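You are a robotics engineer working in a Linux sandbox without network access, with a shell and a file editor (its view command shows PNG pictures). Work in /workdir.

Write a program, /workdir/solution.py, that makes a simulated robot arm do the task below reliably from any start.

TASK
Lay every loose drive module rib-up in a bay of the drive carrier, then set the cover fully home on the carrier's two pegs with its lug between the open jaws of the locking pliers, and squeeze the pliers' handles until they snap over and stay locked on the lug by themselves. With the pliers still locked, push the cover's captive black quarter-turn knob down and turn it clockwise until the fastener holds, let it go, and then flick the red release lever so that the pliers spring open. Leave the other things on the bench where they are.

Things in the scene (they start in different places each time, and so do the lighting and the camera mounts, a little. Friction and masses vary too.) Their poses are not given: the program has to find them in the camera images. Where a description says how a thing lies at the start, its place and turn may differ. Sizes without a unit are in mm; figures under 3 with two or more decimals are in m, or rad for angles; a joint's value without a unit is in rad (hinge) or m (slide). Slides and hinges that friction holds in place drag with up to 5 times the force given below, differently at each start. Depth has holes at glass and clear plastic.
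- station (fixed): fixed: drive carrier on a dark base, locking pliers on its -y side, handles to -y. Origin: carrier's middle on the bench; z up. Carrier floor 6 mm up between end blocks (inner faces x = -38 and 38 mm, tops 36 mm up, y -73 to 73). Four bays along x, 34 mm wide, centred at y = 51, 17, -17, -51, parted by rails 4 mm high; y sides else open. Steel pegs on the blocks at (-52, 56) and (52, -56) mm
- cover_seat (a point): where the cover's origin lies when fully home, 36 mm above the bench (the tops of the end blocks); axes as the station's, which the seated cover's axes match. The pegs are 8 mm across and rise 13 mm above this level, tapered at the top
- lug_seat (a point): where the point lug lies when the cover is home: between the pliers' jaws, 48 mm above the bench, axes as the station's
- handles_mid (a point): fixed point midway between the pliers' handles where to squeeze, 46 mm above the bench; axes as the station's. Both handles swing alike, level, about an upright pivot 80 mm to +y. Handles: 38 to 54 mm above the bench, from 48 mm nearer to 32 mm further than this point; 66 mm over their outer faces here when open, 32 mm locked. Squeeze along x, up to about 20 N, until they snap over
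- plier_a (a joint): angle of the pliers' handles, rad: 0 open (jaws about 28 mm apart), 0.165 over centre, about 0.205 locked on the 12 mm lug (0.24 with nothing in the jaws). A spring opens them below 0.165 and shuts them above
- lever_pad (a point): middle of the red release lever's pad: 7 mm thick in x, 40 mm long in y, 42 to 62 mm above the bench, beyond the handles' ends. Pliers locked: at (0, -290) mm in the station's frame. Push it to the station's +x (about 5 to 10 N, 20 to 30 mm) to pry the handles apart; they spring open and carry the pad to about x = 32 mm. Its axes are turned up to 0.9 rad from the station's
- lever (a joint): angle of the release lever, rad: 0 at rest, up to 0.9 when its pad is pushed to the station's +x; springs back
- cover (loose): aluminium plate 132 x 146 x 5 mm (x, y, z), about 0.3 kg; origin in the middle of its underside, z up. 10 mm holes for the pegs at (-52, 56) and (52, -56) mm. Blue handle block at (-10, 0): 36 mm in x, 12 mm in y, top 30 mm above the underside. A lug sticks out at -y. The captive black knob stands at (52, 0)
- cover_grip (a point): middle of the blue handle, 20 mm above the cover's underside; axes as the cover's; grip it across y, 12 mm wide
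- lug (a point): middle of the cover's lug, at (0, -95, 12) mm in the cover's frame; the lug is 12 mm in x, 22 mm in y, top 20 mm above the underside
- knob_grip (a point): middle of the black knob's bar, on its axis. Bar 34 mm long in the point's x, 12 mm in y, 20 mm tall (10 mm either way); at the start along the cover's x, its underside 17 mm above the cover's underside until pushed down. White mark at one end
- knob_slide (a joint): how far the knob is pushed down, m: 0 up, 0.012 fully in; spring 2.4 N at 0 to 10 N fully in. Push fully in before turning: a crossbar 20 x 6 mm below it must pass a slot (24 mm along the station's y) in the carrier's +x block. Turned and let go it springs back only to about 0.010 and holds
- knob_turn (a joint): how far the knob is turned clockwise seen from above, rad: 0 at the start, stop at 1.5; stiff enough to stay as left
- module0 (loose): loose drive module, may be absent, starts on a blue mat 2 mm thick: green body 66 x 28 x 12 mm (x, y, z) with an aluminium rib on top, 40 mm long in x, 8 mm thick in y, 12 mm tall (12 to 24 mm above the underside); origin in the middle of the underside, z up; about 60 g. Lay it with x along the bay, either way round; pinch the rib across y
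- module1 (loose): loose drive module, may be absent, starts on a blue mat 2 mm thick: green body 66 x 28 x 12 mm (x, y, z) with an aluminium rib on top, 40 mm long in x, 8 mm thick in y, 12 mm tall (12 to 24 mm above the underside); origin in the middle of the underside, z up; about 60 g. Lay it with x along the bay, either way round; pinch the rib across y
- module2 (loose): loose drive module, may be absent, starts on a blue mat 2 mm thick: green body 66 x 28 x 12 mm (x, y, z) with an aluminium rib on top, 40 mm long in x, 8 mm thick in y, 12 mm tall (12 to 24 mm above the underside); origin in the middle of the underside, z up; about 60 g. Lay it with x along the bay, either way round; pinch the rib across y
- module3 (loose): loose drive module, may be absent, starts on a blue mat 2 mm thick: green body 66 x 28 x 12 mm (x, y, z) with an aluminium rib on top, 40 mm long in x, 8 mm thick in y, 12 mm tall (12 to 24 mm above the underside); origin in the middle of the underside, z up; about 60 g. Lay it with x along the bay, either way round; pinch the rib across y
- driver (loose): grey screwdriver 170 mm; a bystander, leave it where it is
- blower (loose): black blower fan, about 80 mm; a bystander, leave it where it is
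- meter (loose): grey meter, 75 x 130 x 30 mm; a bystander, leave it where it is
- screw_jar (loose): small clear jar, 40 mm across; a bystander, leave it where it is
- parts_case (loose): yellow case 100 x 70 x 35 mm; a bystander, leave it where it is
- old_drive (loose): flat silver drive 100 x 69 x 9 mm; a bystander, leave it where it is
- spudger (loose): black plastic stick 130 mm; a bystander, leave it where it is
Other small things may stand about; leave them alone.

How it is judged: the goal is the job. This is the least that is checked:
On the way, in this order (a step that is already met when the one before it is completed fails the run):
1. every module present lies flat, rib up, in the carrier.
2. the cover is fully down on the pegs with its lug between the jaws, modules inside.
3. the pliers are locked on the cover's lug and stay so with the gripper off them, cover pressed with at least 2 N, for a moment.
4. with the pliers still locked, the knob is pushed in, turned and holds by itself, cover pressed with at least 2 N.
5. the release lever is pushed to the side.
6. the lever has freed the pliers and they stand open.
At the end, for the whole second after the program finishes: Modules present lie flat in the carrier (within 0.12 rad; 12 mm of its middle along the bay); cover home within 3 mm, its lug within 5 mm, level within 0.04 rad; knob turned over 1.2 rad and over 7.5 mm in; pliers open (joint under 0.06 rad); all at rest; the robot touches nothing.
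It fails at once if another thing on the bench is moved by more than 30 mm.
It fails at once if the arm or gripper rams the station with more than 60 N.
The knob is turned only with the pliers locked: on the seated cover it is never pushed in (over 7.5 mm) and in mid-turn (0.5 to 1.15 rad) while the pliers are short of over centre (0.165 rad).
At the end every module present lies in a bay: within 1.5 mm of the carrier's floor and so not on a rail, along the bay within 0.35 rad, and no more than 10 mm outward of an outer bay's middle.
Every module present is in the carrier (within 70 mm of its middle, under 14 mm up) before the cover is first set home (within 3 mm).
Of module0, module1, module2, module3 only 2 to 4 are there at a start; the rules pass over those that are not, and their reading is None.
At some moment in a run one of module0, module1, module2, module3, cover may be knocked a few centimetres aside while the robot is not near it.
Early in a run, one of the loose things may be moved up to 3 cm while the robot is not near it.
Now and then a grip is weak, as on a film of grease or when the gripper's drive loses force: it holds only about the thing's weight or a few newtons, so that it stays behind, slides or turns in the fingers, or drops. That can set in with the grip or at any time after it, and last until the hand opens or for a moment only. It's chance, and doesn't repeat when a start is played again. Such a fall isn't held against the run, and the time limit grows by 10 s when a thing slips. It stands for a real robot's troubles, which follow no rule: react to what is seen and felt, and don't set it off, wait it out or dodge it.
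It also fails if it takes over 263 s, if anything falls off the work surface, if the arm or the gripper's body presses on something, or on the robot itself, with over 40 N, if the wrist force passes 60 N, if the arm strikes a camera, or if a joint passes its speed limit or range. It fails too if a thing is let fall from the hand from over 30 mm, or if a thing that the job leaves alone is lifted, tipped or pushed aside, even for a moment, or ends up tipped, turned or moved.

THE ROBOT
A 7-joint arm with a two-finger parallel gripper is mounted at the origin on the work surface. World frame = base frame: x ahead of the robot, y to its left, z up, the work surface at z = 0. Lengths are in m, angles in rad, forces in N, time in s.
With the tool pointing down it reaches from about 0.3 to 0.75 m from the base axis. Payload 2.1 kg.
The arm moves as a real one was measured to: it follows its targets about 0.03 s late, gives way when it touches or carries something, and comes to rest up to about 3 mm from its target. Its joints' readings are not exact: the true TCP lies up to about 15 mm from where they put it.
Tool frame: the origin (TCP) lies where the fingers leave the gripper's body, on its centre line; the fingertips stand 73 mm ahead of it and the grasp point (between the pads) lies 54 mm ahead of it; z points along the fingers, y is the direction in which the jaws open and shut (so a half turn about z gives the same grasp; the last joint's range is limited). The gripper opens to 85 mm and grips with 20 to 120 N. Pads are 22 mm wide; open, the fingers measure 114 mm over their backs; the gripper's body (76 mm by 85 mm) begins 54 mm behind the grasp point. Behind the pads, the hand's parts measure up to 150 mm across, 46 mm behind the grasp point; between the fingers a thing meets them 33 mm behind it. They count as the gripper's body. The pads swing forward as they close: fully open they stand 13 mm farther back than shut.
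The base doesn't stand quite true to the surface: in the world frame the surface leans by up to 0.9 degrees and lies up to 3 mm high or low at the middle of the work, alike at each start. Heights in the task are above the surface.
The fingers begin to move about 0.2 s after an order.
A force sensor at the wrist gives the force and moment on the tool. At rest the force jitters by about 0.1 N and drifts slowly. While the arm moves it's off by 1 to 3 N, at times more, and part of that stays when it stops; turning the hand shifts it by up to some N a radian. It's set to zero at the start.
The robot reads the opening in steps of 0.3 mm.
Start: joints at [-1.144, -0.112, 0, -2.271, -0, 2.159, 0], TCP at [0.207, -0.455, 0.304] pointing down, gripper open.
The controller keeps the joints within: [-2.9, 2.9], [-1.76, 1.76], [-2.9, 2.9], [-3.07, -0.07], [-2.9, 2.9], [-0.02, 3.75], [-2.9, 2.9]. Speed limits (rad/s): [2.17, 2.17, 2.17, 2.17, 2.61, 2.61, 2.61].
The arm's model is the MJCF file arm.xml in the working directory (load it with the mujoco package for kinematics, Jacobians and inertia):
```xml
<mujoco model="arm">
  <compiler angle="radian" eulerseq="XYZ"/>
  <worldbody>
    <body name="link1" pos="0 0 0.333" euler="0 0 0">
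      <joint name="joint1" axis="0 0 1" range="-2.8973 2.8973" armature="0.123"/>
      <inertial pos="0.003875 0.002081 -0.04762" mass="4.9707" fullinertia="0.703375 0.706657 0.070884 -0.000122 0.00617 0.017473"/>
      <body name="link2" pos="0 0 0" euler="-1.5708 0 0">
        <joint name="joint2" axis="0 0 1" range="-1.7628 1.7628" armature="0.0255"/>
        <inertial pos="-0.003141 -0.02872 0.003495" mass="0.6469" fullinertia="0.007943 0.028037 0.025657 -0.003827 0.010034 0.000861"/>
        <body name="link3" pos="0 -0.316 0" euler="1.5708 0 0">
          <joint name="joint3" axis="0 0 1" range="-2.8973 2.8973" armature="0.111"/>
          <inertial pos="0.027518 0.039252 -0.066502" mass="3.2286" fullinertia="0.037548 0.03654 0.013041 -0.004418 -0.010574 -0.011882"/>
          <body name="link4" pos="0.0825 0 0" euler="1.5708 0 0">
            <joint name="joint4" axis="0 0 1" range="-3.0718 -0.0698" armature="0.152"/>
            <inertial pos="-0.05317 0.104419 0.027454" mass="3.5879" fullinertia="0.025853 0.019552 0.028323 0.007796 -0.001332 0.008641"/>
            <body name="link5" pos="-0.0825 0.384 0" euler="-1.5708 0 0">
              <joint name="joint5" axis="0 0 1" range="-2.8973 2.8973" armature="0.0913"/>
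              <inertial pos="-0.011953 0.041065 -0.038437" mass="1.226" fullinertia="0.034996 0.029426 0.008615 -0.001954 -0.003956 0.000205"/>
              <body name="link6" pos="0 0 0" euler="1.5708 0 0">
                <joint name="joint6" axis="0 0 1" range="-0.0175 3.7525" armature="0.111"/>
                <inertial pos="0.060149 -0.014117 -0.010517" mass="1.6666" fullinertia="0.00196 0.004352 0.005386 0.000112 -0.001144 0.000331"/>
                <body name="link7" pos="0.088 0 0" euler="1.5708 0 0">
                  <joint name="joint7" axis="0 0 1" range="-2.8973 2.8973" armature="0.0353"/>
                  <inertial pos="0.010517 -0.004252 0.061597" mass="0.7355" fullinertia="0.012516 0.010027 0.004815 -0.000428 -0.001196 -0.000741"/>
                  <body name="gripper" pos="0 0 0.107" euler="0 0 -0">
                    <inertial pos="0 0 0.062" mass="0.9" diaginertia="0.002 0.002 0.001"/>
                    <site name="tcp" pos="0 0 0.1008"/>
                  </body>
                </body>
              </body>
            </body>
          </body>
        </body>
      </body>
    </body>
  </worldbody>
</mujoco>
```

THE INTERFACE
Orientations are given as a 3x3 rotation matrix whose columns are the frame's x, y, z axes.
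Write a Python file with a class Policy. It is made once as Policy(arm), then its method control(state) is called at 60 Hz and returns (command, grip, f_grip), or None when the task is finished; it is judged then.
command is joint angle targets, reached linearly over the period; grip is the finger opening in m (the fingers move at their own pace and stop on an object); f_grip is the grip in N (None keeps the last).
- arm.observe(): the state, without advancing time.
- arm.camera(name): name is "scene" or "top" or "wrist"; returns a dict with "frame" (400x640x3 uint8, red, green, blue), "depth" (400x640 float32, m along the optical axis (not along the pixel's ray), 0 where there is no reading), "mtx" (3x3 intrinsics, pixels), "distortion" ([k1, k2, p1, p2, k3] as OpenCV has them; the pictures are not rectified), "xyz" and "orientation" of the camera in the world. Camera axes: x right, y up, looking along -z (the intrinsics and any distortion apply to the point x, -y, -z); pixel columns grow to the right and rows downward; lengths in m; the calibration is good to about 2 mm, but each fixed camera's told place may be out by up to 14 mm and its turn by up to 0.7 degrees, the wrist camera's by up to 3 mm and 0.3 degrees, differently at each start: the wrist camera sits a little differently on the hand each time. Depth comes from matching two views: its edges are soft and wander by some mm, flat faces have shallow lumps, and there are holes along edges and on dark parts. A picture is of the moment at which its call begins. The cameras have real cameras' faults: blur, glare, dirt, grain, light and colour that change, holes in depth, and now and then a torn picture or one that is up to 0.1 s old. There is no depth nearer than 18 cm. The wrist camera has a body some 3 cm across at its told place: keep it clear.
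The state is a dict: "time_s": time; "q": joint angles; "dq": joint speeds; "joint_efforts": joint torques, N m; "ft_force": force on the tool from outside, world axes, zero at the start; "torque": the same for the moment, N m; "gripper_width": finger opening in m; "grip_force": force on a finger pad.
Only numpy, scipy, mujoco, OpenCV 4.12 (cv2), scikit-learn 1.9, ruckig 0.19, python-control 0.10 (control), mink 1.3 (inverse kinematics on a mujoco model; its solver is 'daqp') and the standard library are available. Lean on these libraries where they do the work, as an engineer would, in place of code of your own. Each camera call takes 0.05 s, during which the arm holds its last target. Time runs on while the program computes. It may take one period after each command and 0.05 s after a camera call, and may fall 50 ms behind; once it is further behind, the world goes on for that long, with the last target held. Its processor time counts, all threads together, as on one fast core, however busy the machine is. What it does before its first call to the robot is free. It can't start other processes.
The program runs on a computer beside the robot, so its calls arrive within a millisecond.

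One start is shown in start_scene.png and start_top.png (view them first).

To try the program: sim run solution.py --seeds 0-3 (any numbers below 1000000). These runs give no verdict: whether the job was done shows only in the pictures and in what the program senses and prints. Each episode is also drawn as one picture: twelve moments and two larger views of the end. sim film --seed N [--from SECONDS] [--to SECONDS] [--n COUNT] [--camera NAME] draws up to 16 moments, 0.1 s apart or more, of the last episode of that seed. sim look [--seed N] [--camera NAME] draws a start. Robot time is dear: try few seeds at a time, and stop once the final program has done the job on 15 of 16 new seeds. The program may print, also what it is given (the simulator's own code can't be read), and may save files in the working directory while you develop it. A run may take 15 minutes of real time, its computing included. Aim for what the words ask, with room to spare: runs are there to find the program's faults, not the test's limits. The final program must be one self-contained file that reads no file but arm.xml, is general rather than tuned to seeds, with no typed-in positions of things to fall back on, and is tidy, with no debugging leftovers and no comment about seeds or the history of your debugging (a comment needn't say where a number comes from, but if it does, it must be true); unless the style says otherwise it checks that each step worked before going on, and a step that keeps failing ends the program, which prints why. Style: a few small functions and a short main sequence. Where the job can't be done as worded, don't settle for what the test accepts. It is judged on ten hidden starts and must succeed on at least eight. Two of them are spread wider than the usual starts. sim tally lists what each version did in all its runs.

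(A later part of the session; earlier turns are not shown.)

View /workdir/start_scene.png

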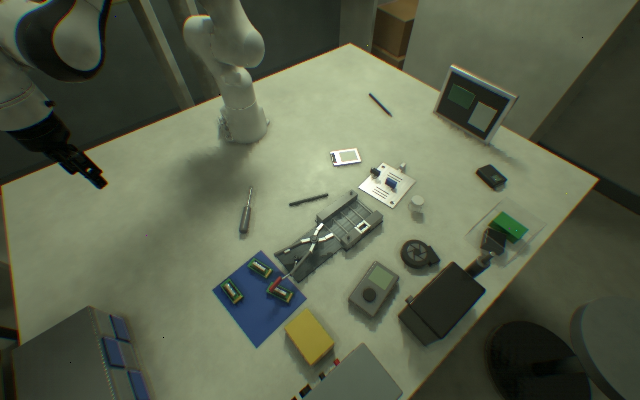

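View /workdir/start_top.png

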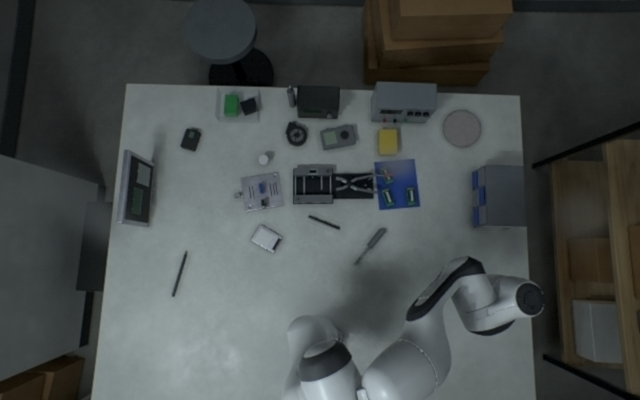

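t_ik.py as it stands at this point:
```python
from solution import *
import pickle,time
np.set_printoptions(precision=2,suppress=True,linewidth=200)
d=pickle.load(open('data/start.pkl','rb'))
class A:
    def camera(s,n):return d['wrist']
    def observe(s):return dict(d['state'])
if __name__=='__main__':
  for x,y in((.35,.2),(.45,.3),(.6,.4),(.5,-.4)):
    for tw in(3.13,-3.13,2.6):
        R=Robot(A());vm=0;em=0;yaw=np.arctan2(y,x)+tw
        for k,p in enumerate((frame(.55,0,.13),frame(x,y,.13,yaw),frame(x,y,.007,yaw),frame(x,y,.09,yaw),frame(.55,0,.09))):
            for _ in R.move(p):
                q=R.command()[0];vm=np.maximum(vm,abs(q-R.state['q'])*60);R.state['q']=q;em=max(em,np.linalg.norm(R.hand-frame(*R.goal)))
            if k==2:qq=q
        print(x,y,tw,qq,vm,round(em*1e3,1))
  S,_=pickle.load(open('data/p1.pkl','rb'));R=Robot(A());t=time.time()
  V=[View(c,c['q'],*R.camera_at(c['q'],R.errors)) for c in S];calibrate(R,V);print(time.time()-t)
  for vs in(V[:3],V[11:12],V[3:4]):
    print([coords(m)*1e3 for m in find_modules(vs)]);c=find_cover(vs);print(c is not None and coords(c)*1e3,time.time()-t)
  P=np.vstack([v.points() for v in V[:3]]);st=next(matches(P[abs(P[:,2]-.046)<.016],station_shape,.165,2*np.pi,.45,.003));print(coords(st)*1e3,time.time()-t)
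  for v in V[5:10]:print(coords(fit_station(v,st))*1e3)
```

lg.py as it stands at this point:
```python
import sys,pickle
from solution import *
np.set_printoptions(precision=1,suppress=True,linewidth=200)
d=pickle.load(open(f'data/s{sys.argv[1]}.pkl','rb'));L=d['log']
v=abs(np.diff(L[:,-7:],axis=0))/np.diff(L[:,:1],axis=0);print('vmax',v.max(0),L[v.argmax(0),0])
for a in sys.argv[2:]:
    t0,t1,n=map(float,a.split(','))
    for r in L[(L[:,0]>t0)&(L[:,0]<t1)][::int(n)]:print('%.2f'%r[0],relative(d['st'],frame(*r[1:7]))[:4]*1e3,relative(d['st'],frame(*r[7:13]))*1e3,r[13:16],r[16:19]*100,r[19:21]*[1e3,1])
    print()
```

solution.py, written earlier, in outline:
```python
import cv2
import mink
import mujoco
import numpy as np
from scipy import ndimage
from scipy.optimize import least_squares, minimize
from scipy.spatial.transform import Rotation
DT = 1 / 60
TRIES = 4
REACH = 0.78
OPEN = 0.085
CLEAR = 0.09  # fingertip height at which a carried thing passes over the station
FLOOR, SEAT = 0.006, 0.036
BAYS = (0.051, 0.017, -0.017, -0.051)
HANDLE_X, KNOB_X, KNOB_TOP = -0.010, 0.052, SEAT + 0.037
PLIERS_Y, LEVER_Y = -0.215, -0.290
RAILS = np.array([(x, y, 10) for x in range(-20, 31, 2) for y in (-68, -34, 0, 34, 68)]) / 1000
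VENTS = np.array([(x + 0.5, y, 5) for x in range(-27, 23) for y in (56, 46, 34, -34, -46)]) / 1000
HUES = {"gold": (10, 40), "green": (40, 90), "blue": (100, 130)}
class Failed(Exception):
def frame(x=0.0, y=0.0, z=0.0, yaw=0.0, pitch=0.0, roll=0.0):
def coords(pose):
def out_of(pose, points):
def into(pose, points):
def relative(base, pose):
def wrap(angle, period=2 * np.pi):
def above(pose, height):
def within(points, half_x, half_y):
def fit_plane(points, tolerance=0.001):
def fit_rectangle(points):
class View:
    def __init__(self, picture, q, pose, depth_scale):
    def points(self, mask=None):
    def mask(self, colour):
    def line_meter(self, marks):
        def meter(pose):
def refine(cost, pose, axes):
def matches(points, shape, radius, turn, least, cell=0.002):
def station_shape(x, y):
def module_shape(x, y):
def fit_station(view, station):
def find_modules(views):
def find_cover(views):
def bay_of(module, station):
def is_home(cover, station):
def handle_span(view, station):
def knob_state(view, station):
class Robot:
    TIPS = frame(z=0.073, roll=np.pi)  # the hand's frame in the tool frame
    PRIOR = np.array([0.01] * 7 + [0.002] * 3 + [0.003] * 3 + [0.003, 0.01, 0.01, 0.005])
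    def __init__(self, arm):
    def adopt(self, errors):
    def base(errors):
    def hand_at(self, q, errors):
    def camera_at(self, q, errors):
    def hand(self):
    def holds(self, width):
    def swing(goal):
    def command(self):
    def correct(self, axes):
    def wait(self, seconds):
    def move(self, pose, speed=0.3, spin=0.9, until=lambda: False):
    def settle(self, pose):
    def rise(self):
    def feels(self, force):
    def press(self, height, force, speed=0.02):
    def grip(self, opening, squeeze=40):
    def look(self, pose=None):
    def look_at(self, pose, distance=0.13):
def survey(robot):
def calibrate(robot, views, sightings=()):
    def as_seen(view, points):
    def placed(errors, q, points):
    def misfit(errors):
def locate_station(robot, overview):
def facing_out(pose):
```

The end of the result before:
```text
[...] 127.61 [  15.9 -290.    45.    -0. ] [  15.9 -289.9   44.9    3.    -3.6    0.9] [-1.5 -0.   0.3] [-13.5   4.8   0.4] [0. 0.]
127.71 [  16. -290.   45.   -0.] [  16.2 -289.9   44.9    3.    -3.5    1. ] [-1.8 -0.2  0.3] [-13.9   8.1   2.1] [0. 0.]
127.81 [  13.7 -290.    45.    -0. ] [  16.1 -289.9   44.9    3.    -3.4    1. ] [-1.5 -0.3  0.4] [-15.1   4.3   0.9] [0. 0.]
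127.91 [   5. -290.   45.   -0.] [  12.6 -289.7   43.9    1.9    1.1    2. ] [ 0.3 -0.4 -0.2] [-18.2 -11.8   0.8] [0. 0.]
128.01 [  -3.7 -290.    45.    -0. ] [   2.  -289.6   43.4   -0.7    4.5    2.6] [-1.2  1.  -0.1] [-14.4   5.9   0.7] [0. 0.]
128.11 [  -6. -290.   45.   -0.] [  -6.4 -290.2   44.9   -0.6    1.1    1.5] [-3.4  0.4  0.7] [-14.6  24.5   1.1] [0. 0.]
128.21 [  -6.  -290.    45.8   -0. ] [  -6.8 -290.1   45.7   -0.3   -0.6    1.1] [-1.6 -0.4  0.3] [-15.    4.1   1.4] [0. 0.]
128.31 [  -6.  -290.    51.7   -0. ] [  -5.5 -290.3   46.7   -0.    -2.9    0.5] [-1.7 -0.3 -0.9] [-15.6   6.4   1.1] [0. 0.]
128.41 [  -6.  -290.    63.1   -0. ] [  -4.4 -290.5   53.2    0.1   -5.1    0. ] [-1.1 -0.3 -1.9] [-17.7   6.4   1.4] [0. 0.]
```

```bash
cd /workdir; cat > rp.py <<'E'
import sys,pickle
from solution import *
from t_ik import A
np.set_printoptions(precision=1,suppress=True,linewidth=200)
def load(s,ts=None):
    d=pickle.load(open(f'data/s{s}.pkl','rb'));R=Robot(A());R.mount=d['mount'];T=np.array([t for t,_ in d['pics']])
    idx=range(len(T)) if ts is None else [abs(T-t).argmin() for t in ts]
    V=[]
    for i in idx:
        t,a=d['pics'][i];v=View(a[0],a[1],*R.camera_at(a[1],d['errors']));v.t=t;V.append(v)
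    return d['st'],V
def panel(v):
    h=np.zeros((400,640));h[v.valid]=v.points()[:,2]
    z=cv2.applyColorMap(np.clip((h+.005)/.08*255,0,255).astype(np.uint8),cv2.COLORMAP_TURBO);z[~v.valid]=0
    return np.hstack([v.image[...,::-1],z,np.dstack([v.mask(c) for c in('blue','green','gold')]).astype('u1')*255])
if __name__=='__main__':
    r=[]
    for a in sys.argv[1:]:
        s,ts=a.split(':');r+=[panel(v) for v in load(s,[float(t) for t in ts.split(',')])[1]]
    cv2.imwrite('m.png',np.vstack(r))
E
python rp.py 0:1.5,21.9,94.4,101.8; python lg.py 0 | head -1; python -c "
import pickle,numpy as np
np.set_printoptions(precision=2,suppress=True,linewidth=200)
L=pickle.load(open('data/s0.pkl','rb'))['log'];print(L[:1100:20][:,[0,1,2,3,4,5,-7,-6,-5,-4,-3,-2,-1]])"
```

View /workdir/m.png

```text
vmax [2.1 1.  2.  1.2 1.5 0.8 1.8] [ 12.5   6.   12.5   6.   10.  106.  100.7]
[[ 0.05  0.21 -0.45  0.23 -1.14  0.   -1.14 -0.11  0.   -2.27 -0.    2.16  0.  ]
 [ 0.38  0.22 -0.44  0.23 -1.07  0.   -1.12 -0.12  0.   -2.28 -0.    2.16 -0.03]
 [ 0.72  0.28 -0.38  0.25 -0.75  0.   -0.98 -0.2   0.01 -2.32 -0.    2.11 -0.18]
 [ 1.05  0.35 -0.31  0.28 -0.31  0.   -0.75 -0.26  0.01 -2.3  -0.    2.05 -0.38]
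 [ 1.38  0.4  -0.26  0.3  -0.04  0.   -0.58 -0.24  0.01 -2.24 -0.    2.   -0.52]
 [ 1.72  0.41 -0.25  0.3  -0.    0.   -0.55 -0.24  0.   -2.22 -0.    1.99 -0.55]
 [ 2.1   0.41 -0.25  0.3  -0.    0.   -0.55 -0.24  0.   -2.22 -0.    1.99 -0.55]
 [ 2.43  0.48 -0.24  0.3  -0.    0.   -0.48 -0.11  0.   -2.09 -0.    1.99 -0.48]
 [ 2.77  0.58 -0.22  0.3   0.    0.   -0.37  0.18  0.   -1.74 -0.    1.92 -0.37]
 [ 3.1   0.59 -0.22  0.3   0.    0.   -0.36  0.23  0.   -1.66 -0.    1.89 -0.36]
 [ 3.48  0.59 -0.22  0.3   0.    0.   -0.36  0.23  0.   -1.66 -0.    1.89 -0.36]
 [ 3.82  0.59 -0.16  0.3   0.    0.   -0.29  0.18  0.   -1.72 -0.    1.9  -0.29]
 [ 4.15  0.59 -0.03  0.3   0.    0.   -0.09  0.11  0.01 -1.82  0.    1.92 -0.09]
 [ 4.48  0.59  0.12  0.3  -0.    0.    0.16  0.12  0.01 -1.81  0.    1.93  0.16]
 [ 4.82  0.59  0.2   0.3  -0.    0.    0.32  0.2   0.01 -1.71  0.    1.91  0.32]
 [ 5.15  0.59  0.22  0.3  -0.    0.    0.35  0.22  0.   -1.67  0.    1.89  0.36]
 [ 5.53  0.59  0.22  0.3  -0.    0.    0.35  0.22  0.   -1.67  0.    1.89  0.36]
 [ 5.87  0.53  0.23  0.3  -0.    0.    0.39  0.12  0.   -1.81  0.    1.92  0.39]
 [ 6.2   0.43  0.25  0.3   0.    0.    0.51 -0.18  0.01 -2.15  0.    1.97  0.51]
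 [ 6.53  0.41  0.25  0.3   0.    0.    0.54 -0.24  0.   -2.22  0.    1.98  0.55]
 [ 7.31  0.42  0.25  0.3   0.   -0.02  0.55 -0.23  0.   -2.22  0.    1.98  0.55]
 [ 7.64  0.44  0.24  0.29  0.14  0.01  0.51 -0.2   0.   -2.21  0.01  1.99  0.4 ]
 [ 7.97  0.48  0.2   0.24  0.49  0.09  0.41 -0.02  0.   -2.12  0.01  1.99 -0.04]
 [ 8.31  0.54  0.16  0.19  0.93  0.2   0.33  0.22  0.   -1.94 -0.09  1.98 -0.51]
 [ 8.64  0.59  0.12  0.15  1.26  0.28  0.29  0.38  0.   -1.83 -0.22  2.02 -0.82]
 [ 8.97  0.6   0.11  0.13  1.36  0.3   0.28  0.44  0.   -1.8  -0.28  2.05 -0.92]
 [ 9.31  0.6   0.11  0.13  1.36  0.3   0.28  0.44  0.   -1.8  -0.28  2.05 -0.93]
 [ 9.69  0.6   0.1   0.14  1.36  0.23  0.26  0.42  0.   -1.82 -0.25  2.08 -0.95]
 [10.03  0.59  0.05  0.15  1.36 -0.11  0.08  0.26  0.   -2.04  0.09  2.29 -1.34]
 [10.36  0.58  0.03  0.15  1.36 -0.3  -0.06  0.22  0.   -2.11  0.42  2.31 -1.7 ]
 [10.69  0.58  0.03  0.15  1.36 -0.3  -0.06  0.22  0.01 -2.11  0.43  2.31 -1.71]
 [11.07  0.58  0.03  0.15  1.33 -0.3  -0.06  0.22  0.01 -2.12  0.43  2.31 -1.69]
 [11.41  0.58  0.03  0.15  1.1  -0.3  -0.05  0.18  0.01 -2.18  0.45  2.4  -1.51]
 [11.74  0.57  0.03  0.15  0.68 -0.3  -0.    0.11  0.01 -2.31  0.44  2.58 -1.08]
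 [12.07  0.57  0.03  0.15  0.23 -0.3   0.46  0.08 -0.41 -2.41  0.34  2.73 -0.51]
 [12.41  0.56  0.04  0.15 -0.06 -0.3   0.98  0.08 -0.89 -2.44  0.11  2.76  0.04]
 [12.74  0.56  0.04  0.15 -0.14 -0.3   0.41  0.05 -0.33 -2.45 -0.09  2.76  0.29]
 [13.07  0.56  0.04  0.15 -0.14 -0.3   0.11  0.05 -0.04 -2.45 -0.12  2.76  0.32]
 [13.46  0.56  0.04  0.15 -0.18 -0.3   0.08  0.05 -0.   -2.44 -0.14  2.75  0.36]
 [13.79  0.56  0.04  0.15 -0.42 -0.3   0.09  0.05  0.   -2.42 -0.27  2.7   0.7 ]
 [14.12  0.57  0.05  0.15 -0.84 -0.3   0.14  0.09  0.01 -2.32 -0.39  2.54  1.25]
 [14.46  0.57  0.05  0.15 -1.29 -0.3   0.19  0.17  0.01 -2.18 -0.4   2.34  1.71]
 [14.79  0.57  0.06  0.15 -1.57 -0.3   0.2   0.24  0.01 -2.07 -0.35  2.2   1.98]
 [15.12  0.57  0.06  0.15 -1.64 -0.3   0.21  0.26  0.01 -2.03 -0.33  2.16  2.05]
 [15.46  0.57  0.06  0.15 -1.64 -0.3   0.21  0.26  0.01 -2.03 -0.33  2.16  2.05]
 [15.84  0.57  0.04  0.15 -1.64 -0.18  0.17  0.24  0.   -2.06 -0.25  2.21  1.97]
 [16.18  0.56 -0.01  0.14 -1.64  0.14 -0.05  0.2  -0.   -2.15  0.16  2.32  1.49]
 [16.51  0.56 -0.01  0.14 -1.64  0.2  -0.1   0.21  0.01 -2.14  0.29  2.3   1.34]
 [16.89  0.56 -0.01  0.14 -1.64  0.2  -0.1   0.21  0.01 -2.14  0.29  2.3   1.34]
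 [17.23  0.57 -0.01  0.14 -1.52  0.18 -0.1   0.22  0.01 -2.12  0.27  2.28  1.27]
 [17.56  0.58 -0.    0.14 -1.19  0.14 -0.06  0.26  0.01 -2.05  0.19  2.22  1.06]
 [17.89  0.59  0.01  0.15 -0.74  0.08 -0.01  0.29  0.01 -1.99  0.1   2.19  0.72]
 [18.23  0.6   0.02  0.15 -0.35  0.03  0.02  0.3   0.01 -1.97  0.04  2.21  0.39]
 [18.56  0.61  0.03  0.15 -0.16  0.    0.04  0.3   0.01 -1.97  0.02  2.24  0.2 ]
 [18.89  0.61  0.03  0.15 -0.14  0.    0.04  0.3   0.01 -1.97  0.02  2.25  0.17]]
```

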